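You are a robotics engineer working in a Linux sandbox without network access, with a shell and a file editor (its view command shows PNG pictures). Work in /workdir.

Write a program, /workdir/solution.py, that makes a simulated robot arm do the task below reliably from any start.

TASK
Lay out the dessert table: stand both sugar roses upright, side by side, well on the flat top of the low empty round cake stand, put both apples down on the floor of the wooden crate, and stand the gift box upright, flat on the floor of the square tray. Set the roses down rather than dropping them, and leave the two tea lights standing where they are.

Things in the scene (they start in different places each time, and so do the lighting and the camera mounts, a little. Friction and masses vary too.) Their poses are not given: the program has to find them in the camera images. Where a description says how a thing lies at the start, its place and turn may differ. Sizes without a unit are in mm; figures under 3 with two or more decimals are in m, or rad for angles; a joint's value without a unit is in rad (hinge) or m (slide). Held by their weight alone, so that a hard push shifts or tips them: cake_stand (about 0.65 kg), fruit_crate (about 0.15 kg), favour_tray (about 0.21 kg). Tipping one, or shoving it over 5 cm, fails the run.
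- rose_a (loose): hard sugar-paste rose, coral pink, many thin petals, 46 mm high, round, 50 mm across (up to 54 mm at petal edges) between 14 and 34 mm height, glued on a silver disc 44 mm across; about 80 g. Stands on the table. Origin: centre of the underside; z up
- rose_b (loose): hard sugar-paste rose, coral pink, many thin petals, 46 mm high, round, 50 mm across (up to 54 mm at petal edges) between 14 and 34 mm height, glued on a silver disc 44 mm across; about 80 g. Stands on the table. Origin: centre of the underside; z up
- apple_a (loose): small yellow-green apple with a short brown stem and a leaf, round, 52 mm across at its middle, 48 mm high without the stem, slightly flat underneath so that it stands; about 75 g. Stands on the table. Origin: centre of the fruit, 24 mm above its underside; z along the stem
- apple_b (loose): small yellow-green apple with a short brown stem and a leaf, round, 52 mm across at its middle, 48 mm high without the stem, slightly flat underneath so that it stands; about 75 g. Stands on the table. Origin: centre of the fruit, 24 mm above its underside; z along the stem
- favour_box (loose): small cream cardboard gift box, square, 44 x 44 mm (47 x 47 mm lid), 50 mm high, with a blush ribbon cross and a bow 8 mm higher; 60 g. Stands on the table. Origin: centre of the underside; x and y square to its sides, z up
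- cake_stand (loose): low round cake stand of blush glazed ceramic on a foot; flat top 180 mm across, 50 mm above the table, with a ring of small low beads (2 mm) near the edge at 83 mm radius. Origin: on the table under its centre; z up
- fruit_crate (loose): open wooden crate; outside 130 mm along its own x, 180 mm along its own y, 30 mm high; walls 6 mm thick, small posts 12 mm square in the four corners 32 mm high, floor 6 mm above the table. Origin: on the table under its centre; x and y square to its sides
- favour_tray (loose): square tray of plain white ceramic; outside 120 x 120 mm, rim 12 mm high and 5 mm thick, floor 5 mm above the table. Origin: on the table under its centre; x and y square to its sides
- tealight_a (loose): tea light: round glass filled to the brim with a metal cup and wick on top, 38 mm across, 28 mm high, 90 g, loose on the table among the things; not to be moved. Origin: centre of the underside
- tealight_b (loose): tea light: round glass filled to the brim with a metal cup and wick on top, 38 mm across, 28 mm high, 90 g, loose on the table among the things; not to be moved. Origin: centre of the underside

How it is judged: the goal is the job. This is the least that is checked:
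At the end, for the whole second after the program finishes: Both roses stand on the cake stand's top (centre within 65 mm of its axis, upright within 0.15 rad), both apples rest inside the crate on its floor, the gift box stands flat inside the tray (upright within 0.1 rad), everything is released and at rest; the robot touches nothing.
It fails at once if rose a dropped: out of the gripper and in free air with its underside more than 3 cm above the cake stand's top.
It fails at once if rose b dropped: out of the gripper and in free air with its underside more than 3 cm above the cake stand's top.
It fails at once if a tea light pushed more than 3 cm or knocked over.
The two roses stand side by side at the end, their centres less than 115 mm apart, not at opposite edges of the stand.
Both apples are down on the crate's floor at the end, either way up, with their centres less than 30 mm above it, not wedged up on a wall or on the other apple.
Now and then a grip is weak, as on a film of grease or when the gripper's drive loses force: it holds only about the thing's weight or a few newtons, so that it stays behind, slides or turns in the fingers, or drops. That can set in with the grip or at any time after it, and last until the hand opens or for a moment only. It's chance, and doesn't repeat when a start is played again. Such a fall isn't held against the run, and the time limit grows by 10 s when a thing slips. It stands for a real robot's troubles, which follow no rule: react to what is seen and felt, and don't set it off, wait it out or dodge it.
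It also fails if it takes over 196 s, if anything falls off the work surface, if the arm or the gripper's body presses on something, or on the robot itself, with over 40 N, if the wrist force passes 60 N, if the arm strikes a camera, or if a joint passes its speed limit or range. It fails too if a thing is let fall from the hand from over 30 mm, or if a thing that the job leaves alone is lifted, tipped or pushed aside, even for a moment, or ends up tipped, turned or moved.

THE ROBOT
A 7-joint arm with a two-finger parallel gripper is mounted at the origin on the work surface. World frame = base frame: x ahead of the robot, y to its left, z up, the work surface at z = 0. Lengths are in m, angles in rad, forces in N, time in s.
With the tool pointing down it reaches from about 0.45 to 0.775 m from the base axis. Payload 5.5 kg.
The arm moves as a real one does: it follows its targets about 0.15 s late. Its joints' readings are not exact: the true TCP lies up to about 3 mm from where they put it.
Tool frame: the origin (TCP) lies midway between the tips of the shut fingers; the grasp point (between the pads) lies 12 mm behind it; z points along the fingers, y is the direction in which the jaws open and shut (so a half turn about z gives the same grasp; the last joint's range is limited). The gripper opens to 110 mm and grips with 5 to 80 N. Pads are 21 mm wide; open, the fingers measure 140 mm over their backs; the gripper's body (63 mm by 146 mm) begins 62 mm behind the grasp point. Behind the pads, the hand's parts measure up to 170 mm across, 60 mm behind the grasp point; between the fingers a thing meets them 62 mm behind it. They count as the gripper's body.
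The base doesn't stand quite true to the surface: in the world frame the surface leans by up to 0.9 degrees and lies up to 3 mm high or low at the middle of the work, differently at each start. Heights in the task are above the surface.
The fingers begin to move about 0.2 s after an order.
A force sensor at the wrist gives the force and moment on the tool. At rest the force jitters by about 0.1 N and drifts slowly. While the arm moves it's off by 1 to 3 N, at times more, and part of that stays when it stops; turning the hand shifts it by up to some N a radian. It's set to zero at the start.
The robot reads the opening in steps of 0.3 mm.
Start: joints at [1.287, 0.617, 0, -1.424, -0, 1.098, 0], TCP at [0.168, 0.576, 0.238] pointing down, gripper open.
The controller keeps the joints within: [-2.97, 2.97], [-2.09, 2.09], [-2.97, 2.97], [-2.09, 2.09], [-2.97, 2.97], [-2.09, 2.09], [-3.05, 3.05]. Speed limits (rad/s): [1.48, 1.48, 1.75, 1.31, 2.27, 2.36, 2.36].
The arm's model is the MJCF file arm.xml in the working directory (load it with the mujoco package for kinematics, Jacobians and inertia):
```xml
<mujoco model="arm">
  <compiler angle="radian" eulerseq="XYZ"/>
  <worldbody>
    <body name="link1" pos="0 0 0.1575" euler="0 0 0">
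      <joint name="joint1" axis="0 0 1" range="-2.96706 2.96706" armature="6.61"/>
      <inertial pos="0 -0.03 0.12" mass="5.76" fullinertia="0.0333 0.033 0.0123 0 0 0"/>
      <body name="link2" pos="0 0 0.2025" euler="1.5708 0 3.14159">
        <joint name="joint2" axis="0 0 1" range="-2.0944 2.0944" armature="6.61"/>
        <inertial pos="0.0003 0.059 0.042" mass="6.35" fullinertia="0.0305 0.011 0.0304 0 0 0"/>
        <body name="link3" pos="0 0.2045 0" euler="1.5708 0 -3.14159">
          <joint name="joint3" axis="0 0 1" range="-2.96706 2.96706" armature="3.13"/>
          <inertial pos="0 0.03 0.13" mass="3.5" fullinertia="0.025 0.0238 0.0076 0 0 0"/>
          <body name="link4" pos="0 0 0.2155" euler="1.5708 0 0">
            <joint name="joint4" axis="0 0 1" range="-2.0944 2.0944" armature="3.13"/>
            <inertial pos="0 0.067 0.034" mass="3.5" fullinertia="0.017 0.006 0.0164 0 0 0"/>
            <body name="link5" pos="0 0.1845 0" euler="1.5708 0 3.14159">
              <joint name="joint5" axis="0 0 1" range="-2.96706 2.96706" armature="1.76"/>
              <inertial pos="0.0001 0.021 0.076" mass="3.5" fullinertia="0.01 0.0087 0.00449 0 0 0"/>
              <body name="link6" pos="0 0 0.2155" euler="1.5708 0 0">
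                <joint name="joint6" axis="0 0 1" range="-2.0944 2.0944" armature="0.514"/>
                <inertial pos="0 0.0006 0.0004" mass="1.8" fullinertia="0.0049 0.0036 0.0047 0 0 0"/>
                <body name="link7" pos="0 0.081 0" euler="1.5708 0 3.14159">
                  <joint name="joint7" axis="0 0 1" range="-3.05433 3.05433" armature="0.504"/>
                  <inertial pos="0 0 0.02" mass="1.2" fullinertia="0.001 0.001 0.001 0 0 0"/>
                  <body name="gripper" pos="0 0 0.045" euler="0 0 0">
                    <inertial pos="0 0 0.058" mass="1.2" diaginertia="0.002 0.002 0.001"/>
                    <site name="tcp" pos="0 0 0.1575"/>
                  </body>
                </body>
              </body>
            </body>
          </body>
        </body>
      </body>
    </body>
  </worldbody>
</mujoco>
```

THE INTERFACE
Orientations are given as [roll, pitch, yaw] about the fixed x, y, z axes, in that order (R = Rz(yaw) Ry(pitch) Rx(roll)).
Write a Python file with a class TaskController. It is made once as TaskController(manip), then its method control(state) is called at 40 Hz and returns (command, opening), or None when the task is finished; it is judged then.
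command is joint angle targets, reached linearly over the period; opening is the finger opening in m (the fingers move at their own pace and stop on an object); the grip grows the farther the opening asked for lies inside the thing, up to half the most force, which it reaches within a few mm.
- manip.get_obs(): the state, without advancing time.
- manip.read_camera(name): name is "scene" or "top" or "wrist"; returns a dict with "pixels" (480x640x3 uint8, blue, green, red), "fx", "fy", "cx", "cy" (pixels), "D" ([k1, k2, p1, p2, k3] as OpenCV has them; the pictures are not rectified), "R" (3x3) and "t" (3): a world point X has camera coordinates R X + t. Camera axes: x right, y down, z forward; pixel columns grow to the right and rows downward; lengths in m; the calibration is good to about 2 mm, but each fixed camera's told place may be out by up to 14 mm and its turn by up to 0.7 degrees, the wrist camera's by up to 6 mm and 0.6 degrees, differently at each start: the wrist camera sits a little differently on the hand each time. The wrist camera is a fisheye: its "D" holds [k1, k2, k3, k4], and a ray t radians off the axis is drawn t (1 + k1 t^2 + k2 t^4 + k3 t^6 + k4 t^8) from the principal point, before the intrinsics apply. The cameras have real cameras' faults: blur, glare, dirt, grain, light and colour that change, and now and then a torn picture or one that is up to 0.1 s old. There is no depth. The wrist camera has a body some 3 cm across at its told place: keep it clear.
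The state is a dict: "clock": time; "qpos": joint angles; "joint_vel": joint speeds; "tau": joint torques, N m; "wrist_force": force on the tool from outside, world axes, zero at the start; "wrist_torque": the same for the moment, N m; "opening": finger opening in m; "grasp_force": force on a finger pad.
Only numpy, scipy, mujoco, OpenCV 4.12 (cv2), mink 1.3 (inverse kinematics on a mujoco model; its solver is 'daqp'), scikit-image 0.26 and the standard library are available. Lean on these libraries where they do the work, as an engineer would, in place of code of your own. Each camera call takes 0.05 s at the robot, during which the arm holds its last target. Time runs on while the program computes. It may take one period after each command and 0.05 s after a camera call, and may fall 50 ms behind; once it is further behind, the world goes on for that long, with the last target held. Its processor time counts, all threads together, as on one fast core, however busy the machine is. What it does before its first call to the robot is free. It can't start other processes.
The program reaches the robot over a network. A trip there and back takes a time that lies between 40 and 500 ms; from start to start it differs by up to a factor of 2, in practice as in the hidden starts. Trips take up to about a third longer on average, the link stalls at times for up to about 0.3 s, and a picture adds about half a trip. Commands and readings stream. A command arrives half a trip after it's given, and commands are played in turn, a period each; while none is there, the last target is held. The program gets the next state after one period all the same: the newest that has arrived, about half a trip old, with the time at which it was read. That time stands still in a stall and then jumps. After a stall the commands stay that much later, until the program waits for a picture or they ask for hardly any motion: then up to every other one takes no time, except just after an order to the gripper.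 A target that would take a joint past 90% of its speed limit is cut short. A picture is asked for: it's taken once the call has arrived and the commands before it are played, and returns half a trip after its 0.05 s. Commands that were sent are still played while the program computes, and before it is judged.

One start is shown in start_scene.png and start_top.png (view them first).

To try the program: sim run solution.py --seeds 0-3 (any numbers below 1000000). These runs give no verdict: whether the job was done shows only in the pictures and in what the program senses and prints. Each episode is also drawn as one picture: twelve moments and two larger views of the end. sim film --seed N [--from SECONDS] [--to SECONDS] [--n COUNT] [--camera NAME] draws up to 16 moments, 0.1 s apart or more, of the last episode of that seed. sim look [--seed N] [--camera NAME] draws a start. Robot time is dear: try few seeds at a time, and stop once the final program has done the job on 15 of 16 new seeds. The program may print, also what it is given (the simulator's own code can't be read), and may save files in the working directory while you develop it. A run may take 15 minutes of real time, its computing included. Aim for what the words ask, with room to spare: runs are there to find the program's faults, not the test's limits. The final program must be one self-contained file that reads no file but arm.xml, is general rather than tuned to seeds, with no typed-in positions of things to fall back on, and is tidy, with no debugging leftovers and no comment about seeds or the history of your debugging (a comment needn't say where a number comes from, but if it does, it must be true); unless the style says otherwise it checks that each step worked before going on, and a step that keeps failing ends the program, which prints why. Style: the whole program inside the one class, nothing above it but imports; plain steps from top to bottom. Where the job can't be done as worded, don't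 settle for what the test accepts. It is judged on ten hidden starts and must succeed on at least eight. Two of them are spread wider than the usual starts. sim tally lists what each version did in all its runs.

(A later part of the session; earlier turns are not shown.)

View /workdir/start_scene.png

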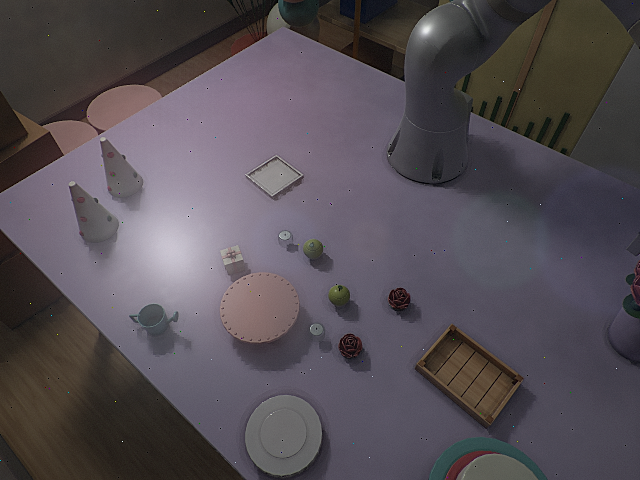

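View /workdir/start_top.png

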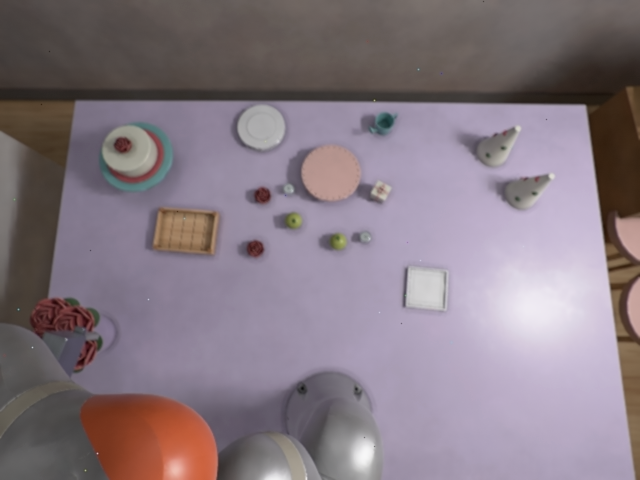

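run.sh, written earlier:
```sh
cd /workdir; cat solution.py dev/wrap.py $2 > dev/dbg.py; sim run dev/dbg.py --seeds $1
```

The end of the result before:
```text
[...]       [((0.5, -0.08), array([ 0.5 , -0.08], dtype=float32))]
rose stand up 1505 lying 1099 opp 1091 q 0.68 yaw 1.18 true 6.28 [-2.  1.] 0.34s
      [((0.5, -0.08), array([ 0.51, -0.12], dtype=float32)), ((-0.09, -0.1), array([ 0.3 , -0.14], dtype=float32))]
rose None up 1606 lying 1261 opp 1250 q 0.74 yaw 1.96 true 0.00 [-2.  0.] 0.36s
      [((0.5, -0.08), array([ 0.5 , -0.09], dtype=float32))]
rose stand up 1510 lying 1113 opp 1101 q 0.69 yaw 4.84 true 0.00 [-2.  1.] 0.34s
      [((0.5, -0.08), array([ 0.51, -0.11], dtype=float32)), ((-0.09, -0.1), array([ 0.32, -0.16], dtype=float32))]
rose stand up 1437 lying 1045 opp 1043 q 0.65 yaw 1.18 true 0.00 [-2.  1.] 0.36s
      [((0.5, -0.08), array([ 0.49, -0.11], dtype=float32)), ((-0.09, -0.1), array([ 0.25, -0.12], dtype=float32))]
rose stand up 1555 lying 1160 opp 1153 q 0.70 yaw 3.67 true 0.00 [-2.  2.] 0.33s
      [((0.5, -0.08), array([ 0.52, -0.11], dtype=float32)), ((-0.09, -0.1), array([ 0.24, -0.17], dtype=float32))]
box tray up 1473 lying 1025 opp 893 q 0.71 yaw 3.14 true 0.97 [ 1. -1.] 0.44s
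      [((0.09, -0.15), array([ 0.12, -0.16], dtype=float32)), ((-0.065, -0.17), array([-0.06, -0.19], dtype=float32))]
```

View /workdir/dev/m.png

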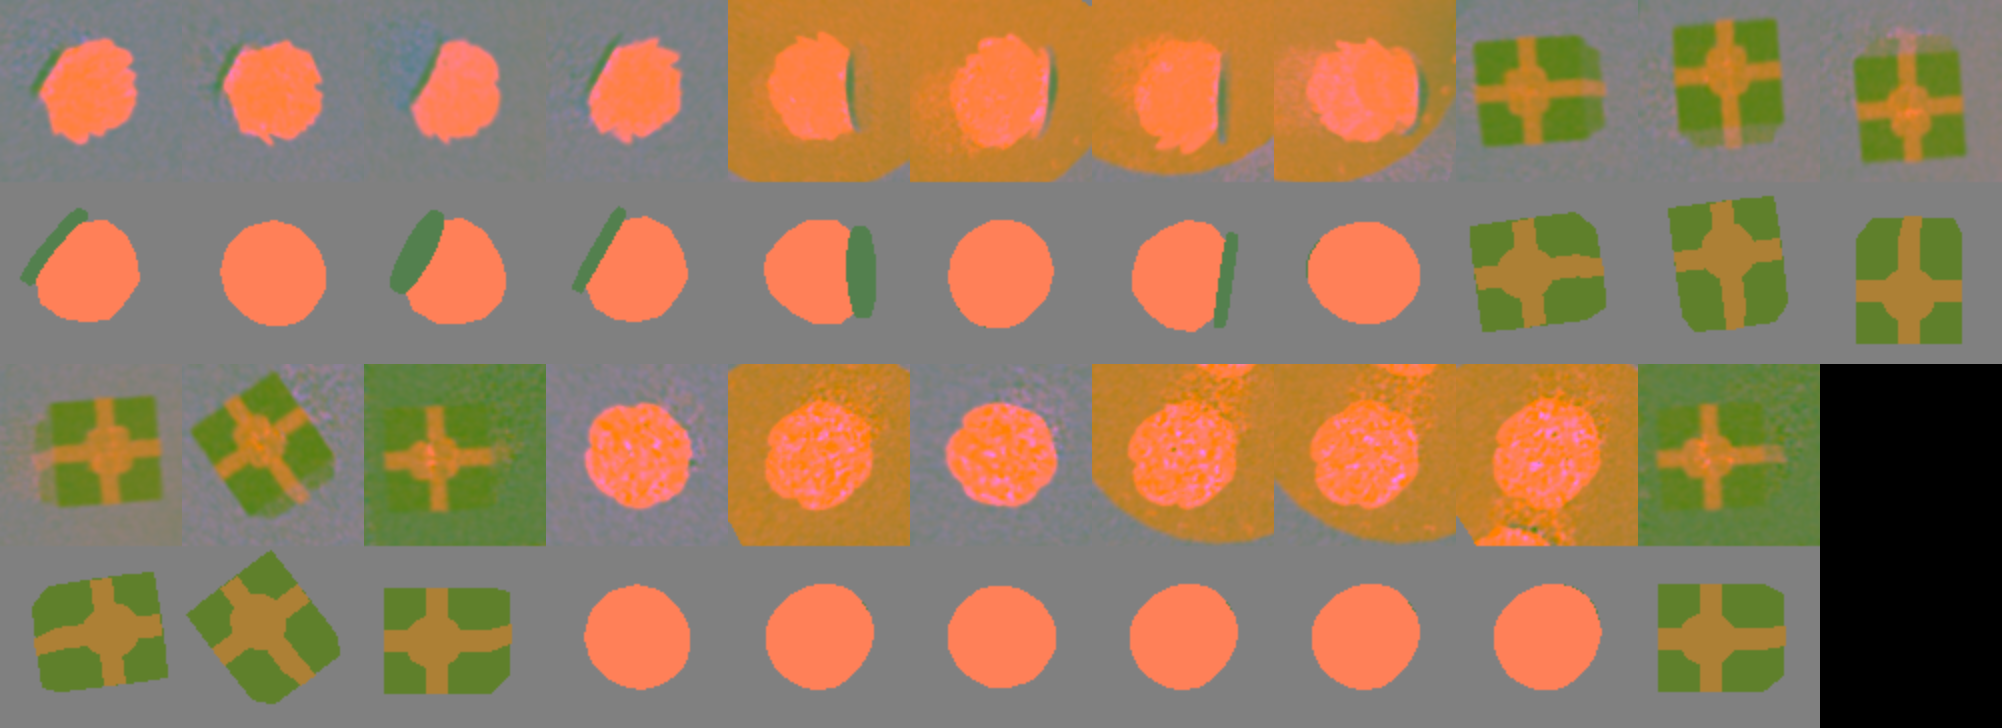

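```bash
cd /workdir; PYTHONPATH=dev python - <<'EOF'
from ed import Ed
e=Ed()
e.rep("""            return [(thing.colour, thing.shape), (self.SILVER, disc)]
""","""            # The disc mirrors its surroundings; lying down, only the top of its rim shows silver.
            return [(self.CORAL, thing.shape), (self.TABLE, disc), (self.SILVER, disc[disc[:, 0] < -0.014])]
""")
e.rep("CREAM, BLUSH, SILVER = (-0.065, -0.17), (0.09, -0.15), (-0.09, -0.10)","TABLE, CORAL, SILVER = (0, 0), (0.36, -0.09), (-0.07, -0.08)\n    CREAM, BLUSH = (-0.06, -0.19), (0.11, -0.17)")
e.rep("colours = {colour for colour, _ in parts}","colours = {colour for colour, _ in parts} - {self.TABLE}")
e.rep("""np.maximum(contrast, 0.1)).astype(np.float32)
""","""np.maximum(contrast, 0.1)).astype(np.float32)
                gains[i, colour] *= 3 if colour == self.SILVER else 1
""")
e.rep("(0.0235, 0.0045, 0)), ((0.023, 0, 0.025), (0, 0.0045, 0.025))","(0.0235, 0.0035, 0)), ((0.023, 0, 0.025), (0, 0.0035, 0.025))")
e.rep("self.ring(0.011, None)","self.ring(0.010, None)")
e.rep("colour=(0.50, -0.08)","colour=(0.45, -0.08)")
e.save()
EOF
OMP_NUM_THREADS=1 python dev/rc.py | grep -v dtype;  sed -i 's/(0.018, 0.006), (0.025, 0.014)/(0.015, 0.005), (0.024, 0.016)/' solution.py; OMP_NUM_THREADS=1 python dev/rc.py | grep "^rose"
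```

```text
crate 0.85; stand 0.81; tray 0.79; apple 0.91; apple 0.9; rose 0.87; rose 0.86; box 0.55; tea light 0.75; tea light 0.72; [0.67 0.47 0.68 0.67 0.8  0.55]
rose table up 1322 lying 1512 opp 963 q 0.59 yaw 0.65 true 0.52 [7. 3.] 0.33s
rose table up 1404 lying 1429 opp 998 q 0.51 yaw 0.39 true 0.52 [6. 3.] 0.33s
rose table up 538 lying 845 opp 141 q 0.35 yaw 0.39 true 0.52 [7. 2.] 0.33s
rose table up 1132 lying 1393 opp 782 q 0.55 yaw 0.52 true 0.52 [6. 4.] 0.35s
rose stand up 1032 lying 1322 opp 450 q 0.53 yaw 3.14 true 3.14 [3. 4.] 0.34s
rose stand up 1707 lying 1575 opp 1111 q 0.77 yaw 3.27 true 3.14 [5. 1.] 0.33s
rose stand up 1268 lying 1556 opp 721 q 0.60 yaw 3.14 true 3.14 [3. 2.] 0.35s
rose stand up 1500 lying 1438 opp 1067 q 0.67 yaw 3.40 true 3.14 [8. 3.] 0.34s
box None up 2539 lying 2055 opp 1981 q 0.75 yaw 3.14 true 1.49 [0. 0.] 0.44s
box None up 2364 lying 1859 opp 1839 q 0.70 yaw 4.71 true 1.49 [0. 0.] 0.44s
box None up 2093 lying 1597 opp 1591 q 0.64 yaw 4.58 true 1.49 [0. 0.] 0.44s
box None up 2109 lying 1627 opp 1626 q 0.63 yaw 3.01 true 1.49 [ 0. -1.] 0.46s
crate 0.76; stand 0.93; tray 0.9; apple 0.93; apple 0.9; rose 0.84; rose 0.82; box 0.46; tea light 0.69; tea light 0.66; [0.41 0.67 0.53 0.62 0.83 0.74]
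box None up 2333 lying 1810 opp 1794 q 0.70 yaw 0.92 true 0.97 [0. 0.] 0.45s
box tray up 1544 lying 1110 opp 987 q 0.64 yaw 3.14 true 0.97 [ 1. -1.] 0.54s
rose None up 1904 lying 1346 opp 1306 q 0.89 yaw 2.23 true 0.00 [-2. -1.] 0.33s
rose stand up 1837 lying 1130 opp 1122 q 0.84 yaw 4.06 true 6.28 [-2.  1.] 0.33s
rose None up 1911 lying 1331 opp 1327 q 0.88 yaw 1.96 true 0.00 [-2.  0.] 0.33s
rose stand up 1841 lying 1149 opp 1131 q 0.84 yaw 3.93 true 0.00 [-2.  1.] 0.34s
rose stand up 1834 lying 1163 opp 1121 q 0.83 yaw 3.93 true 0.00 [-2.  1.] 0.34s
rose stand up 1871 lying 1186 opp 1180 q 0.85 yaw 3.93 true 0.00 [-2.  1.] 0.34s
box tray up 1587 lying 1105 opp 995 q 0.66 yaw 3.14 true 0.97 [ 1. -1.] 0.45s
rose table up 1353 lying 1550 opp 1013 q 0.62 yaw 0.65 true 0.52 [7. 3.] 0.33s
rose table up 1454 lying 1493 opp 1039 q 0.55 yaw 0.39 true 0.52 [6. 3.] 0.33s
rose table up 579 lying 894 opp 197 q 0.37 yaw 0.52 true 0.52 [6. 3.] 0.33s
rose table up 1139 lying 1432 opp 838 q 0.58 yaw 0.52 true 0.52 [6. 4.] 0.33s
rose stand up 1087 lying 1339 opp 496 q 0.55 yaw 3.14 true 3.14 [3. 4.] 0.33s
rose stand up 1682 lying 1615 opp 1139 q 0.77 yaw 3.27 true 3.14 [5. 2.] 0.32s
rose stand up 1289 lying 1549 opp 760 q 0.61 yaw 3.14 true 3.14 [3. 2.] 0.33s
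rose stand up 1429 lying 1454 opp 1076 q 0.49 yaw 3.27 true 3.14 [6. 3.] 0.33s
rose None up 1889 lying 1365 opp 1291 q 0.91 yaw 2.23 true 0.00 [-1. -1.] 0.34s
rose stand up 1827 lying 1158 opp 1135 q 0.86 yaw 4.06 true 6.28 [-2.  1.] 0.35s
rose None up 1898 lying 1321 opp 1309 q 0.91 yaw 1.57 true 0.00 [-1.  0.] 0.34s
rose stand up 1828 lying 1174 opp 1144 q 0.86 yaw 4.06 true 0.00 [-2.  1.] 0.33s
rose stand up 1817 lying 1190 opp 1137 q 0.85 yaw 3.93 true 0.00 [-2.  1.] 0.34s
rose stand up 1851 lying 1195 opp 1180 q 0.87 yaw 3.93 true 0.00 [-2.  1.] 0.33s
```

```bash
cd /workdir; PYTHONPATH=dev python - <<'EOF'
from ed import Ed
e=Ed()
e.rep("TABLE, CORAL, SILVER = (0, 0), (0.36, -0.09), (-0.07, -0.08)\n    CREAM, BLUSH = (-0.06, -0.19), (0.11, -0.17)","TABLE, SILVER, CREAM, BLUSH = (0, 0), (-0.07, -0.08), (-0.06, -0.19), (0.11, -0.17)")
e.rep("self.CORAL","thing.colour")
e.rep("colour=(0.45, -0.08)","colour=(0.38, -0.09)")
e.rep("""        trial.support = next((other for other in self.things if hasattr(other, "floor")
                              and self.footprint(other.kind, xy - other.xy, other.yaw)), None)
""","""        trial.support = self.support_at(xy)
""")
e.rep("""        Return a copy of it in the best pose, with a quality of 1 for a perfect match.\"\"\"
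""","""        Return the best pose, with a quality of 1 for a perfect match.\"\"\"
        views = sorted(views, key=lambda view: np.linalg.norm(view.eye[:2] - xy))[:2]
""")
e.rep("""                contrast = np.linalg.norm(behind - colour, axis=2)
                gain = np.linalg.norm(seen - behind, axis=2) - np.linalg.norm(seen - colour, axis=2)
""","""                gain = np.linalg.norm(seen - behind, axis=2) - np.linalg.norm(seen - colour, axis=2)
                contrast = np.linalg.norm(behind - colour, axis=2) * np.isfinite(gain)
""")
e.between("            matches.append(",None,'''            # A rose's round outline also covers most of a lying one, so it has to win clearly.
            handicap = 0.86 if thing.kind == "rose" and tilt == 0 else 1
            matches.append(SimpleNamespace(
                xy=xy + (np.array([column, row]) - 35) / 1000, yaw=trial.yaw, attitude=trial.attitude,
                score=gained * handicap, quality=gained / max(possible, 1200 * len(views))))
        self.dbg2 = matches
        return max(matches, key=lambda match: match.score)

    def support_at(self, xy):
        return next((other for other in self.things if hasattr(other, "floor")
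                     and self.footprint(other.kind, xy - other.xy, other.yaw)), None)

    def locate(self, thing, views, distance):
        """Find a loose thing again within some distance of where it was; False if it is not there."""
        match = self.recognise(thing, views, thing.xy)
        if match.quality < 0.55:
            allowed = (np.linalg.norm(self.grid - thing.xy, axis=2) < distance) & self.within(0.25, 0.86, 1.1)
            for other in self.things:
                if other is not thing and not hasattr(other, "floor"):
                    allowed &= np.linalg.norm(self.grid - other.xy, axis=2) > 0.035
            stand, tray = self.named("stand") + self.named("tray")
            raised = self.footprint("stand", self.grid - stand.xy, 0)[..., None]
            colours = np.where(raised, self.top_down(views, stand.floor + thing.level),
                               self.top_down(views, thing.level))
            places = [self.best_match(thing.kind, colours, allowed)[1]]
            if thing.kind == "box":
                places.append(tray.xy)      # cream on white hardly shows in the map
            match = max([match] + [self.recognise(thing, views, xy) for xy in places],
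                        key=lambda match: match.quality)
        self.dbg3 = match.quality
        if match.quality < 0.25:
            return False
        thing.xy, thing.yaw, thing.attitude = match.xy, match.yaw, match.attitude
        thing.support = self.support_at(thing.xy)
        if thing.support is None and thing.attitude[2, 2] > 0.5:
            self.fit([thing], views)
        return True
''')
e.between("    def examine(","    def pick(",'''    def examine(self, thing):
        """Look at a thing from close above until it is seen where and how it was expected.
        Search the whole table if it is not near."""
        for _ in range(6):
            xy, attitude, support = thing.xy.copy(), thing.attitude, thing.support
            radius = np.linalg.norm(xy)
            turn = self.grasps(thing)[0].pose[3]
            yield from self.move([*xy * np.clip(radius, 0.425, 0.78) / radius, self.CRUISE, turn, 0])
            if self.locate(thing, (yield from self.look(2)), 0.16):
                if (np.linalg.norm(thing.xy - xy) < 0.005 and thing.support is support
                        and np.allclose(thing.attitude, attitude)):
                    return
            elif not self.locate(thing, (yield from self.survey()), 2.0):
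                raise RuntimeError(f"cannot find the {thing.kind} any more")
        raise RuntimeError(f"the {thing.kind} is not seen at rest")

''')
e.rep("""        self.held, self.lost_at = thing, None
""","""        self.opening = self.state["opening"] - 0.005
        self.held, self.lost_at = thing, None
""")
e.rep("""self.state["opening"] < self.held.width - 0.009""","""self.state["opening"] < self.opening + 0.0012""")
e.rep("""            yield from self.move(spot.pose + [0, 0, self.HEADROOM, 0, 0], speed=0.08)
""","")
e.rep("goal.yaw, -0.026)","goal.yaw, -0.029 if thing.kind == \"apple\" else -0.037)")
e.between("        free = yield from self.wait(0.2)","    def look(",'''        free = yield from self.wait(0.2)
        table = self.to_world([*self.pose[:2], 0])[2]
        until = self.state["clock"] + 20
        while self.pose[2] > expected - 0.007 and self.lost_at is None:
            if self.state["clock"] > until:
                raise RuntimeError("the hand does not come down")
            height = self.hand_at(self.state["qpos"])[0][2] - table
            if self.state["wrist_force"][2] - free > 2.5:
                self.pose[2] = height + 0.0001
                self.target = self.solve(self.pose, self.target)
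                if (yield from self.wait(0.15)) - free > 1.5:
                    return
                continue
            lead = np.interp(height - expected, [0.003, 0.007, 0.020, 0.030], [0.0012, 0.0022, 0.0022, 0.009])
            self.pose[2] = min(self.pose[2], max(self.pose[2] - 0.03 * self.PERIOD, height - lead))
            self.target = self.solve(self.pose, self.target, 1)
            yield from self.tick()
        yield from self.settle()

''')
e.rep("""            cost += 2 * max(0.10 - self.room(pose, self.OPEN, decor), 0) ** 2
""","""            cost += np.interp(self.room(pose, self.OPEN, decor), [-0.03, 0.02, 0.10], [0.04, 0.004, 0])
""")
e.save()
EOF
sed -i "s/'up %.1f'%th.attitude\[2,2\])/'up %.1f yaw %.2f q %.2f'%(th.attitude[2,2],th.yaw,s.dbg3), 'ratio %.2f'%(max([m.score for m in s.dbg2 if m.attitude[2,2]<.5]+[0])\/max([m.score for m in s.dbg2 if m.attitude[2,2]>.5]+[1])))/" dev/wrap.py
cat >> dev/wrap.py <<'EOF'
    def place(s,th):
        n=len(s.log); yield from super().place(th)
        L=[l for l in s.log[n:] if l[3]!='rel' and l[0]['grasp_force']<35]
        if L: print('   WEAK from %.1f (%s, z %.0f) to %.1f gf %.1f'%(L[0][0]['clock'],L[0][3],L[0][4][2]*1e3,L[-1][0]['clock'],np.median([l[0]['grasp_force'] for l in L[:20]])))
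EOF
cat > dev/h2.py <<'EOF'

Dev=TaskController
class TaskController(Dev):
    def lay(s,th):
        th.attitude=Rotation.from_euler('y',np.pi/2).as_matrix(); goal=th.goal; th.goal='table'
        ys=np.arange(12)*np.pi/6 if th.kind=='rose' else th.yaw+np.arange(4)*np.pi/2
        th.yaw=max(ys,key=lambda y:(setattr(th,'yaw',y),s.grasps(th)[0].merit)[1])
        yield from s.pick(th); yield from s.place(th); yield from s.retreat()
        th.goal=goal; th.support=None; th.xy=th.xy+[0.04,0.03]
    def spots(s,th,goal):
        if goal.kind!='table': return super().spots(th,goal)
        return s.rank(th,[(np.array([*s.pose[:4],s.pose[4]-np.sign(s.pose[4])*np.pi/2]),0)],(0.008,))
    def named(s,k):
        return [SimpleNamespace(kind='table',floor=0,colour=(0,0))] if k=='table' else super().named(k)
    def lay_table(s):
        s.target = np.array(s.state["qpos"]); x, y, z = s.hand_at(s.target)[0]
        s.pose = np.array([x, y, z, -s.target[6], 0.0])
        yield from s.move([0.92 * x, 0.92 * y, z + 0.07, 0, 0])
        s.find_all((yield from s.survey()))
        for th in (s.named('box')[0],max(s.named('rose'),key=lambda t:np.linalg.norm(t.xy))):
            yield from s.lay(th)
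            yield from s.deliver(th)
EOF
cd /workdir; OMP_NUM_THREADS=1 python - <<'EOF'
import sys; sys.path.insert(0,'.')
import solution
EOF
time bash dev/run.sh 5 dev/h2.py; python dev/e.py $(ls dev/data/r_* | tail -1)
```

View /workdir/dev/m.png

```text
seed 5: ran (21.79 s, 1.52 s of it while the program computed)
  peaks (forces smoothed over 0.04 s; joint_speed as a share of its limit): {'wrist_N': 3.15, 'joint_speed': 0.7}
  printed:
    crate 0.76; stand 0.93; tray 0.9; apple 0.93; apple 0.9; rose 0.8; rose 0.78; box 0.46; tea light 0.69; tea light 0.66; [0.41 0.67 0.53 0.62 0.83 0.74]
       plan [ 0.03 -2.16 -0.6 ] open 70 room 12
       pick True w 44.0 f 40.0 dF [ 0.05 -0.52  1.34]
    Stopped: the hand has no room or reach to handle the box
    /workdir/dev/data/r_1799218083699530902.pkl
seed 5 drawn, picture: /workdir/pics/film_11_5.png
1 run

real	0m23.174s
user	0m0.030s
sys	0m0.020s
Traceback (most recent call last):
  File "/workdir/dev/e.py", line 8, in <module>
    cv2.imwrite('dev/m.png',np.vstack([np.hstack(ims[i:i+4]) for i in range(0,len(ims),4)]))
                            ~~~~~~~~~^^^^^^^^^^^^^^^^^^^^^^^^^^^^^^^^^^^^^^^^^^^^^^^^^^^^^^
ValueError: need at least one array to concatenate
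```

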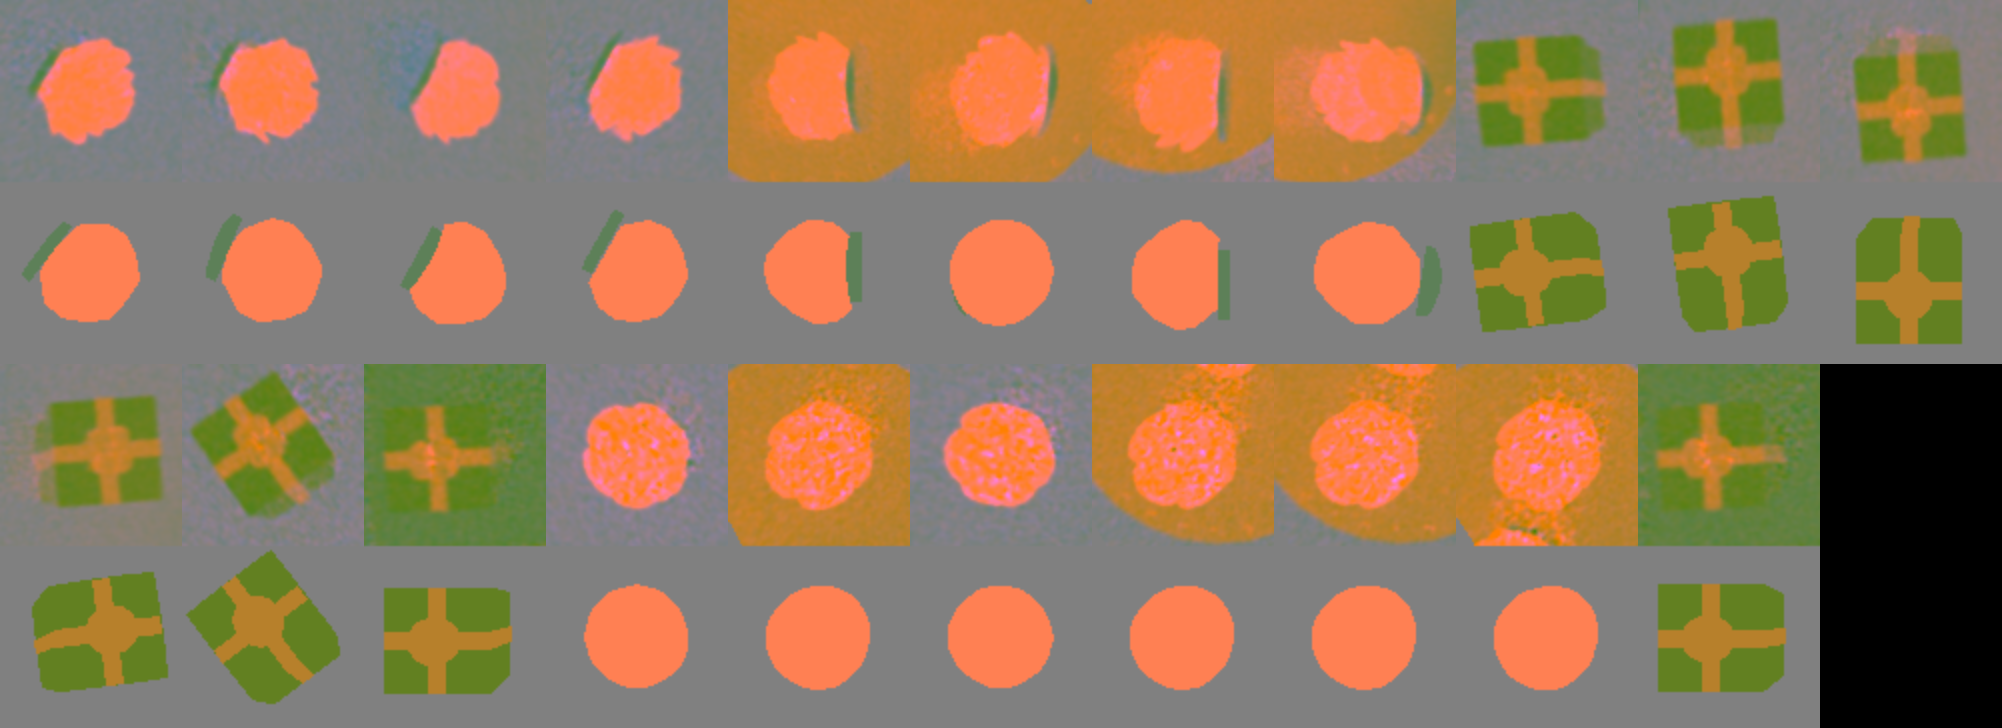

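```bash
cd /workdir; cat > dev/pl.py <<'EOF'
import sys,pickle,numpy as np,io,contextlib,time,collections
sys.path.insert(0,'.')
from solution import TaskController as T, Rotation
rng=np.random.default_rng(0); C=collections.Counter()
for s in (5,7,9,11,12):
    rec=pickle.load(open(f'dev/data/s{s}.pkl','rb'))[0][2:]; c=T(None)
    with contextlib.redirect_stdout(io.StringIO()): c.find_all([c.make_view(sh,*c.hand_at(q),0.11) for n,sh,st,q in rec])
    for k in range(24):
        th=c.named(('rose','box','apple')[k%3])[0]; old=th.xy,th.yaw
        while 1:
            r,a=(rng.uniform(.42,.74) if k%3<2 else rng.choice([rng.uniform(.32,.43),rng.uniform(.76,.84)])),rng.uniform(-.7,.7); th.xy=r*np.array([np.cos(a),np.sin(a)])
            if c.support_at(th.xy) is None and np.linalg.norm(c.obstacles(th)[:,:2]-th.xy,axis=1).min()>.035: break
        th.yaw=rng.uniform(0,6.28); th.attitude=Rotation.from_euler('y',np.pi/2*(k%3<2)).as_matrix(); c.pose=np.array([*th.xy,.145,0,0]); stage='grasp'; t=time.process_time()
        try:
            g=c.first_reachable(c.grasps(th),th); c.pose=g.pose
            if g.pose[4]==0 and k%3<2: C[th.kind,'turnfirst']+=1
            else:
                stage='spot'; p=c.first_reachable(c.spots(th,c.named(th.goal)[0]),th); c.route(th,p.pose); C[th.kind,'ok']+=1
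        except RuntimeError as e: C[th.kind,stage]+=1; print(s,th.kind,stage,round(r,2),c.pose.round(2),e)
        if time.process_time()-t>1.5: print('slow',time.process_time()-t)
        th.xy,th.yaw=old; th.attitude=np.eye(3)
print(C)
EOF
OMP_NUM_THREADS=1 python dev/pl.py
python - <<'EOF'
s=open('dev/h2.py').read()
s=s.replace("[(np.array([*s.pose[:4],s.pose[4]-np.sign(s.pose[4])*np.pi/2]),0)]","[(np.array([*xy,s.pose[2],t,s.pose[4]-np.sign(s.pose[4])*np.pi/2]),0) for t in np.arange(-2.8,2.8,.3) for xy in ((.55,.23),(.42,-.15))]")
open('dev/h2.py','w').write(s)
EOF
time bash dev/run.sh 5 dev/h2.py; python dev/e.py $(ls dev/data/r_* | tail -1)
```

View /workdir/dev/m.png

```text
5 rose grasp 0.59 [ 0.57 -0.16  0.14  0.    0.  ] the hand has no room or reach to handle the rose
5 box grasp 0.46 [0.44 0.14 0.14 0.   0.  ] the hand has no room or reach to handle the box
5 box grasp 0.59 [ 0.59 -0.05  0.14  0.    0.  ] the hand has no room or reach to handle the box
9 box grasp 0.61 [0.6  0.13 0.14 0.   0.  ] the hand has no room or reach to handle the box
9 box grasp 0.72 [ 0.66 -0.3   0.14  0.    0.  ] the hand has no room or reach to handle the box
11 box grasp 0.52 [0.5  0.15 0.14 0.   0.  ] the hand has no room or reach to handle the box
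11 box grasp 0.61 [ 0.55 -0.25  0.14  0.    0.  ] the hand has no room or reach to handle the box
Counter({('apple', 'ok'): 40, ('rose', 'ok'): 29, ('box', 'ok'): 21, ('box', 'turnfirst'): 13, ('rose', 'turnfirst'): 10, ('box', 'grasp'): 6, ('rose', 'grasp'): 1})
seed 5: ran (150.84 s, 4.67 s of it while the program computed)
  peaks (forces smoothed over 0.04 s; joint_speed as a share of its limit): {'wrist_N': 11.88, 'joint_speed': 0.71}
  printed:
    crate 0.76; stand 0.93; tray 0.9; apple 0.93; apple 0.9; rose 0.8; rose 0.78; box 0.46; tea light 0.69; tea light 0.66; [0.41 0.67 0.53 0.62 0.83 0.74]
       plan [ 0.03 -2.16 -0.6 ] open 70 room 12
       pick True w 44.0 f 40.0 dF [-0.52  0.47  1.5 ]
       plan [0.03 1.1  0.97] open 62 room 37
       down dz -1.7 peak 11.5 end 11.5 t 6.0 w 44.0 f 40.0
    39.5 LOC box True [548.  229.5] d [-42.  -30.5] on None up 0.0 yaw 1.44 q 0.68 ratio 0.00
    42.6 LOC box True [550.  229.5] d [2. 0.] on None up 0.0 yaw 1.57 q 0.71 ratio 1.27
       plan [0.03 1.18 0.79] open 70 room 33
       pick True w 44.8 f 38.6 dF [-0.4   0.45  1.45]
       plan [ 0.03 -0.17 -0.79] open 62 room 9
       down dz -0.1 peak 10.4 end 10.4 t 4.3 w 44.8 f 38.3
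    80.2 LOC box True [706.47  84.84] d [ 4. -2.] on ('tray', array([ 4., -2.])) up 1.0 yaw 0.00 q 0.62 ratio 0.69
       plan [ 0.03  0.19 -0.79] open 75 room 27
       pick True w 49.0 f 40.0 dF [-0.27  0.23  0.46]
       plan [0.03 0.2  0.79] open 67 room 58
       down dz 1.8 peak 12.4 end 12.4 t 3.5 w 49.0 f 40.0
    118.8 LOC rose True [544.  227.5] d [-46.  -32.5] on None up 0.0 yaw 0.52 q 0.71 ratio 1.16
    120.7 LOC rose True [547.  229.5] d [3. 2.] on None up 0.0 yaw 0.65 q 0.57 ratio 1.14
       plan [0.03 0.26 0.79] open 75 room 62
       pick True w 49.6 f 40.0 dF [-0.77  0.11  0.78]
       plan [ 0.08  0.56 -0.79] open 67 room 10
       down dz -1.5 peak 10.5 end 10.5 t 4.8 w 49.6 f 40.0
    149.0 LOC rose True [ 542.66 -341.03] d [ 1. -1.] on ('stand', array([ 12., -34.])) up 1.0 yaw 0.00 q 0.87 ratio 0.78
    The table is laid.
    /workdir/dev/data/r_1799218391875674917.pkl
seed 5 drawn, picture: /workdir/pics/film_12_5.png
1 run

real	3m59.087s
user	0m0.051s
sys	0m0.009s
```

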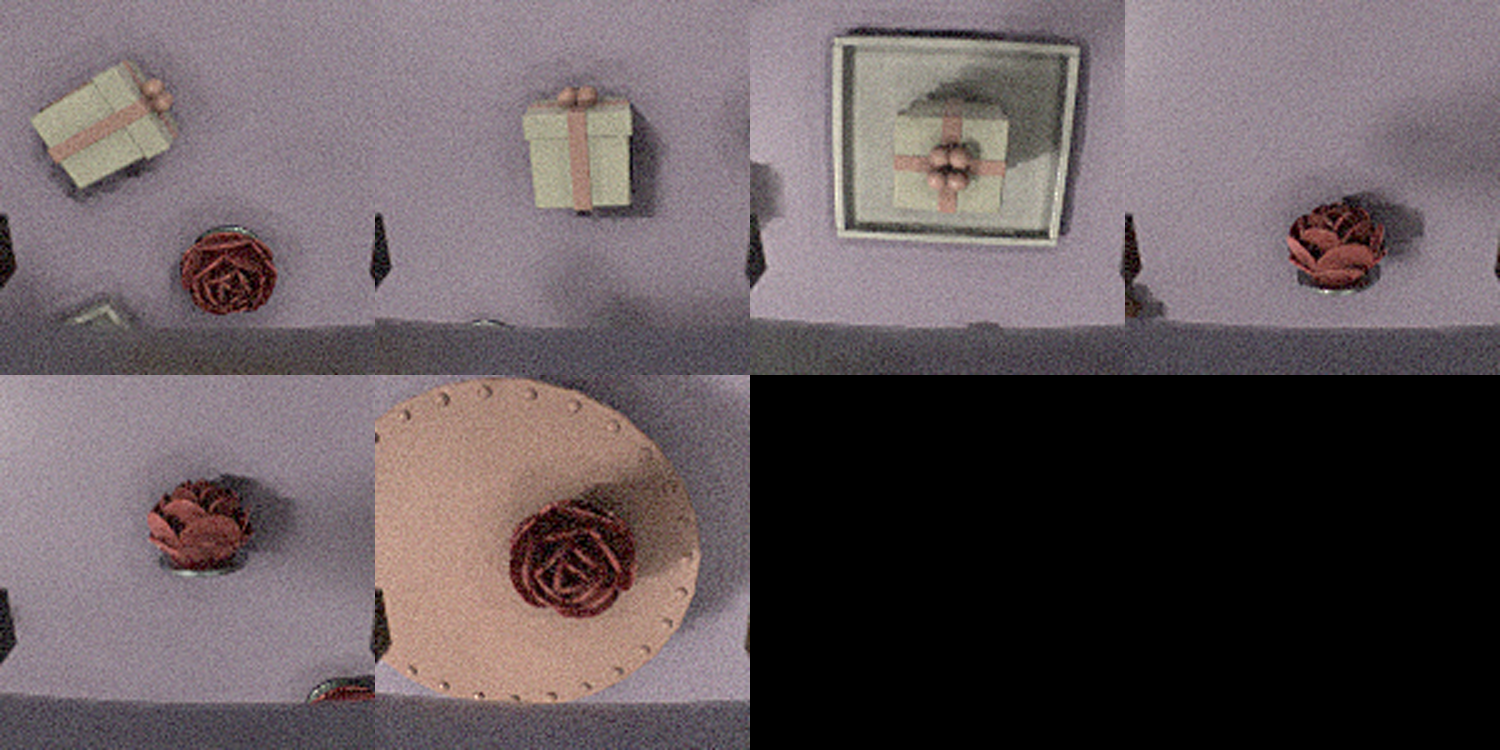

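```bash
cd /workdir; PYTHONPATH=dev python - <<'EOF'
from ed import Ed
e=Ed()
e.between("        loose = [thing","    def in_place(",'''        loose = [thing for thing in self.things if hasattr(thing, "goal")]
        loose.sort(key=lambda thing: thing.kind == "rose")      # roses on the stand would hinder the hand
        while not all(map(self.in_place, loose)):
            while todo := [thing for thing in loose if not self.in_place(thing)]:
                last = max(todo, key=lambda thing: min(self.grasps(thing)[0].room, 0.008))
                yield from self.deliver(last)
            for thing in loose[::-1]:
                if thing is not last and self.state["clock"] < self.LAST_CHECK:
                    yield from self.examine(thing)

    def deliver(self, thing):
        """One try at bringing a thing to its place, and a look at where it ended up."""
        thing.tries += 1
        if thing.tries > self.TRIES:
            raise RuntimeError(f"the {thing.kind} is not in place after {self.TRIES} tries")
        yield from self.examine(thing)
        if self.in_place(thing):
            return
        if (yield from self.pick(thing)):
            yield from self.place(thing)
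        yield from self.retreat()
        yield from self.examine(thing)

''')
e.rep("    TRIES = 5\n","    TRIES = 5               # for each thing\n    LAST_CHECK = 185.0      # no time is left after this for a second look at what was placed\n")
e.rep("yaw=yaw, support=None,\n","yaw=yaw, support=None, tries=0,\n")
e.rep("""        choices = [(np.array([*thing.xy, height, turn, lean]), 0.02 * abs(abs(lean) - usual))
                   for yaw, lean in ways for turn in self.turns(thing.xy, [yaw])]
""","""        raises = [0, 0.017] if thing.kind == "box" and not usual else [0]      # by the lid, over low neighbours
        choices = [(np.array([*thing.xy, height + up, turn, lean]), 0.02 * abs(abs(lean) - usual) + 0.8 * up)
                   for yaw, lean in ways for turn in self.turns(thing.xy, [yaw]) for up in raises]
""")
e.between("        steps = np.abs(np.diff(joints","        curve = CubicSpline",'''        lengths = np.linalg.norm(np.diff(poses[:, :3], axis=0), axis=1)
        times = 2.4 * (np.abs(np.diff(joints, axis=0)) / self.SPEED_LIMITS).max(1)
        times = np.hypot(times, 0.5 * lengths / speed) + 1e-4
        duration = max(times.sum(), lengths.sum() / speed, 2.0 * np.sqrt(lengths.sum()))
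        knots = np.r_[0, times.cumsum()] / times.sum()
''')
e.save()
EOF
time bash dev/run.sh 0-3
```

```text
seed 0: ran (81.6 s, 6.85 s of it while the program computed)
  peaks (forces smoothed over 0.04 s; joint_speed as a share of its limit): {'wrist_N': 29.05, 'joint_speed': 0.74}
  printed:
    crate 0.82; stand 0.92; tray 0.84; apple 0.87; apple 0.87; rose 0.87; rose 0.86; box 0.62; tea light 0.56; tea light 0.48; [0.77 0.49 0.39 0.57 0.82 0.35]
    16.3 LOC apple True [633.15 277.67] d [-0.05  1.09] on None up 1.0 yaw -0.00 q 0.49 ratio 0.00
       plan [ 0.02 -2.25  0.  ] open 75 room 1000
       pick True w 50.1 f 40.0 dF [ 0.8  -0.33  1.37]
       plan [ 0.03 -1.6   0.  ] open 67 room 11
       down dz 0.4 peak 3.2 end 3.2 t 5.2 w 50.4 f 23.4
       WEAK from 22.9 (down, z 72) to 27.6 gf 23.4
    31.2 LOC apple True [613.21  84.03] d [-1.  1.] on ('crate', array([-5., 39.])) up 1.0 yaw 0.00 q 0.50 ratio 0.00
    33.5 LOC apple True [ 520.56 -108.9 ] d [-0.15  0.58] on None up 1.0 yaw 0.00 q 0.44 ratio 0.00
       plan [ 0.02 -0.84  0.  ] open 75 room 22
       pick True w 50.4 f 40.0 dF [-0.16  0.36  0.88]
       plan [ 0.03 -1.48  0.  ] open 67 room 11
       down dz 0.1 peak 28.1 end 28.1 t 4.9 w 50.1 f 40.0
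    47.6 LOC apple True [620.98   7.43] d [-1.  0.] on ('crate', array([  3., -38.])) up 1.0 yaw 0.00 q 0.38 ratio 0.00
    50.0 LOC box True [382.78 205.29] d [-0.34 -0.88] on None up 1.0 yaw 1.49 q 0.50 ratio 0.00
       plan [ 0.03 -0.58  0.  ] open 70 room 68
       pick True w 44.0 f 39.9 dF [-0.87  0.01  1.54]
       plan [ 0.03 -0.58  0.  ] open 62 room 14
       down dz 0.3 peak 20.0 end 20.0 t 4.2 w 44.0 f 39.9
    65.1 LOC box False [497.99 446.9 ] d [0. 0.] on ('tray', array([0., 0.])) up 1.0 yaw 1.49 q 0.11 ratio 0.00
    78.9 LOC box False [497.99 446.9 ] d [0. 0.] on ('tray', array([0., 0.])) up 1.0 yaw 1.49 q 0.15 ratio 0.00
    Stopped: cannot find the box any more
    /workdir/dev/data/r_1799218565397190027.pkl
seed 1: ran (121.94 s, 7.97 s of it while the program computed)
  peaks (forces smoothed over 0.04 s; joint_speed as a share of its limit): {'wrist_N': 23.69, 'joint_speed': 0.76}
  printed:
    crate 0.85; stand 0.92; tray 0.73; apple 0.87; apple 0.79; rose 0.84; rose 0.81; box 0.6; tea light 0.72; tea light 0.61; [0.75 0.57 0.58 0.5  0.45 0.6 ]
    15.5 LOC apple True [660.79 260.22] d [0.52 1.09] on None up 1.0 yaw 0.00 q 0.62 ratio 0.00
       plan [ 0.02 -1.68  0.  ] open 75 room 33
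       pick True w 50.1 f 40.0 dF [-0.23 -0.92  1.33]
       plan [ 0.03 -1.53  0.  ] open 67 room 11
       down dz 0.4 peak 24.9 end 24.9 t 4.3 w 50.1 f 40.0
    28.8 LOC apple True [592.51 113.9 ] d [0. 0.] on ('crate', array([-9., 37.])) up 1.0 yaw 0.00 q 0.72 ratio 0.00
    31.3 LOC apple True [425.79 -33.74] d [0.44 0.64] on None up 1.0 yaw -0.00 q 0.40 ratio 0.00
       plan [ 0.02 -0.97  0.  ] open 75 room 33
       pick True w 50.1 f 40.0 dF [-0.02  0.14  0.67]
       plan [ 0.03 -1.41  0.  ] open 67 room 11
       down dz -0.8 peak 21.2 end 21.2 t 4.7 w 50.1 f 40.0
    45.4 LOC apple True [609.73  38.88] d [ 0. -1.] on ('crate', array([  9., -38.])) up 1.0 yaw 0.00 q 0.75 ratio 0.00
    47.4 LOC box True [ 520.59 -224.69] d [0.37 0.59] on None up 1.0 yaw 0.14 q 0.76 ratio 0.79
       plan [ 0.03 -2.6   0.  ] open 70 room 29
    No firm grip on the box.
       pick False w 70.0 f 0.0 dF [-0.08 -0.01  0.1 ]
    53.5 LOC box True [ 520.58 -224.71] d [-0.02 -0.02] on None up 1.0 yaw 0.15 q 0.75 ratio 0.79
    54.8 LOC box True [ 520.52 -224.82] d [-0.06 -0.11] on None up 1.0 yaw 0.14 q 0.77 ratio 0.79
       plan [ 0.03 -2.59  0.  ] open 70 room 29
       pick True w 44.0 f 40.0 dF [0.23 0.96 1.59]
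       plan [ 0.03 -1.95  0.  ] open 62 room 14
       down dz -0.5 peak 20.5 end 20.5 t 4.6 w 44.0 f 39.9
    71.4 LOC box True [513.23 325.8 ] d [ 1. -1.] on ('tray', array([ 1., -1.])) up 1.0 yaw 0.13 q 0.65 ratio 0.56
    73.9 LOC rose True [460.8  64.2] d [-1.52 -0.51] on None up 1.0 yaw -0.00 q 0.86 ratio 0.87
       plan [ 0.03 -2.49  0.  ] open 75 room 37
    No firm grip on the rose.
       pick False w 75.0 f 0.0 dF [-0.05  0.01 -0.03]
    79.9 LOC rose True [461.19  64.7 ] d [0.39 0.5 ] on None up 1.0 yaw -0.00 q 0.85 ratio 0.87
    80.8 LOC rose True [461.14  64.74] d [-0.05  0.04] on None up 1.0 yaw -0.00 q 0.86 ratio 0.88
       plan [ 0.03 -2.5   0.  ] open 75 room 37
       pick True w 49.0 f 40.0 dF [-0.08  0.21  1.08]
       plan [ 0.08 -2.41  0.  ] open 67 room 13
       down dz 1.6 peak 26.8 end 26.8 t 3.3 w 49.0 f 40.0
    94.1 LOC rose True [ 397.34 -356.85] d [1. 0.] on ('stand', array([-10., -33.])) up 1.0 yaw 0.00 q 0.74 ratio 0.78
    97.7 LOC rose True [504.54 -68.96] d [0.27 0.26] on None up 1.0 yaw -0.00 q 0.49 ratio 0.65
       plan [0.03 0.14 0.  ] open 75 room 35
       pick True w 49.3 f 40.0 dF [-0.95 -0.45  0.65]
       plan [ 0.08 -0.96  0.  ] open 67 room 13
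       down dz 1.3 peak 24.9 end 24.9 t 3.4 w 49.3 f 40.0
    110.0 LOC rose True [ 417.98 -290.28] d [0. 0.] on ('stand', array([11., 33.])) up 1.0 yaw 0.00 q 0.82 ratio 0.76
    111.7 LOC rose True [ 397.34 -355.85] d [0. 1.] on ('stand', array([-10., -32.])) up 1.0 yaw 0.00 q 0.82 ratio 0.76
    115.1 LOC box True [512.23 327.8 ] d [-1.  2.] on ('tray', array([0., 1.])) up 1.0 yaw 0.13 q 0.54 ratio 0.45
    118.9 LOC apple True [609.73  38.88] d [0. 0.] on ('crate', array([  9., -38.])) up 1.0 yaw 0.00 q 0.71 ratio 0.00
    120.5 LOC apple True [592.51 112.9 ] d [ 0. -1.] on ('crate', array([-9., 36.])) up 1.0 yaw 0.00 q 0.79 ratio 0.00
    The table is laid.
    /workdir/dev/data/r_1799218679258399748.pkl
seed 2: ran (111.62 s, 5.95 s of it while the program computed)
  peaks (forces smoothed over 0.04 s; joint_speed as a share of its limit): {'wrist_N': 5.76, 'joint_speed': 0.75}
  printed:
    crate 0.83; stand 0.92; tray 0.84; apple 0.72; apple 0.42; rose 0.47; rose 0.37; box 0.57; tea light 0.55; tea light 0.5; [0.66 0.31 0.5  0.45 0.57 0.56]
    16.3 LOC apple False [429.06 -26.31] d [0. 0.] on None up 1.0 yaw -0.00 q 0.09 ratio 0.00
    29.8 LOC apple True [429.05 -26.27] d [-0.    0.04] on None up 1.0 yaw -0.00 q 0.39 ratio 0.00
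    32.8 LOC apple False [429.05 -26.27] d [0. 0.] on None up 1.0 yaw -0.00 q 0.09 ratio 0.00
    46.2 LOC apple True [429.01 -26.21] d [-0.04  0.06] on None up 1.0 yaw -0.00 q 0.39 ratio 0.00
    48.7 LOC apple False [429.01 -26.21] d [0. 0.] on None up 1.0 yaw -0.00 q 0.09 ratio 0.00
    62.1 LOC apple True [429.06 -26.21] d [ 0.04 -0.  ] on None up 1.0 yaw -0.00 q 0.39 ratio 0.00
    64.8 LOC apple False [429.06 -26.21] d [0. 0.] on None up 1.0 yaw -0.00 q 0.09 ratio 0.00
    78.0 LOC apple True [428.99 -26.15] d [-0.07  0.05] on None up 1.0 yaw -0.00 q 0.39 ratio 0.00
    80.9 LOC apple False [428.99 -26.15] d [0. 0.] on None up 1.0 yaw -0.00 q 0.09 ratio 0.00
    94.1 LOC apple True [429.   -26.18] d [ 0.01 -0.02] on None up 1.0 yaw -0.00 q 0.39 ratio 0.00
    96.8 LOC apple False [429.   -26.18] d [0. 0.] on None up 1.0 yaw -0.00 q 0.09 ratio 0.00
    110.1 LOC apple True [429.03 -26.29] d [ 0.03 -0.12] on None up 1.0 yaw -0.00 q 0.38 ratio 0.00
    Stopped: the apple is not seen at rest
    /workdir/dev/data/r_1799218584671797190.pkl
seed 3: ran (125.82 s, 6.89 s of it while the program computed)
  peaks (forces smoothed over 0.04 s; joint_speed as a share of its limit): {'wrist_N': 35.86, 'joint_speed': 0.75}
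  printed:
    crate 0.78; stand 0.96; tray 0.81; apple 0.92; apple 0.91; rose 0.82; rose 0.78; box 0.46; tea light 0.77; tea light 0.75; [0.54 0.41 0.65 0.67 0.67 0.63]
    16.3 LOC apple True [491.45 160.36] d [-0.62  0.11] on None up 1.0 yaw 0.00 q 0.66 ratio 0.00
       plan [ 0.02 -2.41  0.  ] open 75 room 33
       pick True w 50.1 f 40.0 dF [ 0.23 -0.82  1.65]
       plan [ 0.03 -1.64  0.  ] open 67 room 11
       down dz 5.1 peak 19.6 end 19.6 t 3.7 w 50.1 f 40.0
       WEAK from 24.6 (down, z 42) to 24.6 gf 10.9
    29.1 LOC apple True [674.08 140.84] d [2. 0.] on ('crate', array([-3., 38.])) up 1.0 yaw 0.00 q 0.71 ratio 0.00
    31.1 LOC apple True [ 624.81 -113.89] d [-0.06  0.29] on None up 1.0 yaw -0.00 q 0.63 ratio 0.00
       plan [ 0.02 -1.39  0.  ] open 75 room 33
    No firm grip on the apple.
       pick False w 75.0 f 0.0 dF [ 0.09 -0.   -0.11]
    36.7 LOC apple True [ 624.5  -113.74] d [-0.31  0.14] on None up 1.0 yaw 0.00 q 0.63 ratio 0.00
    37.5 LOC apple True [ 624.59 -113.75] d [ 0.1 -0. ] on None up 1.0 yaw -0.00 q 0.64 ratio 0.00
       plan [ 0.02 -1.39  0.  ] open 75 room 33
       pick True w 50.1 f 40.0 dF [0.49 0.58 1.28]
       plan [ 0.03 -1.51  0.  ] open 67 room 11
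       down dz 1.2 peak 18.0 end 18.0 t 4.5 w 50.1 f 40.0
    50.5 LOC apple True [684.39  53.7 ] d [0. 0.] on ('crate', array([  7., -50.])) up 1.0 yaw 0.00 q 0.68 ratio 0.00
    52.7 LOC box True [534.92 306.62] d [ 0.14 -0.71] on None up 1.0 yaw 1.00 q 0.70 ratio 0.77
       plan [ 0.03 -1.09  0.  ] open 70 room 40
       pick True w 44.0 f 39.9 dF [-0.17  0.85  1.47]
       plan [ 0.03 -0.73  0.  ] open 62 room 14
       down dz -1.7 peak 15.0 end 15.0 t 6.0 w 44.0 f 39.9
    71.3 LOC box True [ 522.89 -318.39] d [ 0. -1.] on ('tray', array([ 0., -1.])) up 1.0 yaw 0.26 q 0.53 ratio 0.43
    74.9 LOC rose True [502.18 -90.37] d [ 1.04 -0.88] on None up 1.0 yaw 0.00 q 0.92 ratio 0.85
       plan [ 0.03 -0.08  0.  ] open 75 room 40
       pick True w 49.3 f 40.0 dF [-0.77  0.2   0.32]
       plan [ 0.08 -0.22  0.  ] open 67 room 13
       down dz 0.3 peak 32.5 end 32.5 t 4.3 w 49.3 f 40.0
    89.8 LOC rose True [360.22 328.24] d [ 0. -1.] on ('stand', array([-11.,  32.])) up 1.0 yaw 0.00 q 0.89 ratio 0.74
    93.2 LOC rose True [ 412.13 -141.3 ] d [-0.44 -0.68] on None up 1.0 yaw 0.00 q 0.90 ratio 0.83
       plan [ 0.03 -0.19  0.  ] open 75 room 1000
    No firm grip on the rose.
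       pick False w 75.0 f 0.0 dF [-0.01 -0.1  -0.02]
    99.3 LOC rose True [ 412.1 -142.7] d [-0.03 -1.4 ] on None up 1.0 yaw 0.00 q 0.91 ratio 0.82
    100.5 LOC rose True [ 412.12 -142.69] d [0.02 0.01] on None up 1.0 yaw 0.00 q 0.91 ratio 0.84
       plan [ 0.03 -0.19  0.  ] open 75 room 1000
       pick True w 49.0 f 40.0 dF [-0.36  0.14  0.79]
       plan [ 0.08 -1.13  0.  ] open 67 room 13
       down dz 1.0 peak 33.7 end 33.7 t 3.9 w 49.0 f 40.1
    114.6 LOC rose True [381.85 261.67] d [ 0. -1.] on ('stand', array([ 11., -34.])) up 1.0 yaw 0.00 q 0.86 ratio 0.76
    116.5 LOC rose True [360.22 326.24] d [ 0. -2.] on ('stand', array([-11.,  30.])) up 1.0 yaw 0.00 q 0.87 ratio 0.76
    120.2 LOC box True [ 521.89 -318.39] d [-1.  0.] on ('tray', array([-1., -1.])) up 1.0 yaw 0.26 q 0.65 ratio 0.55
    122.8 LOC apple True [684.39  53.7 ] d [0. 0.] on ('crate', array([  7., -50.])) up 1.0 yaw 0.00 q 0.67 ratio 0.00
    124.4 LOC apple True [674.08 140.84] d [0. 0.] on ('crate', array([-3., 38.])) up 1.0 yaw 0.00 q 0.70 ratio 0.00
    The table is laid.
    /workdir/dev/data/r_1799218666462810043.pkl
seed 0 drawn, picture: /workdir/pics/film_16_0.png
seed 1 drawn, picture: /workdir/pics/film_16_1.png
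seed 2 drawn, picture: /workdir/pics/film_16_2.png
seed 3 drawn, picture: /workdir/pics/film_16_3.png
4 run

real	4m22.081s
user	0m0.052s
sys	0m0.009s
```

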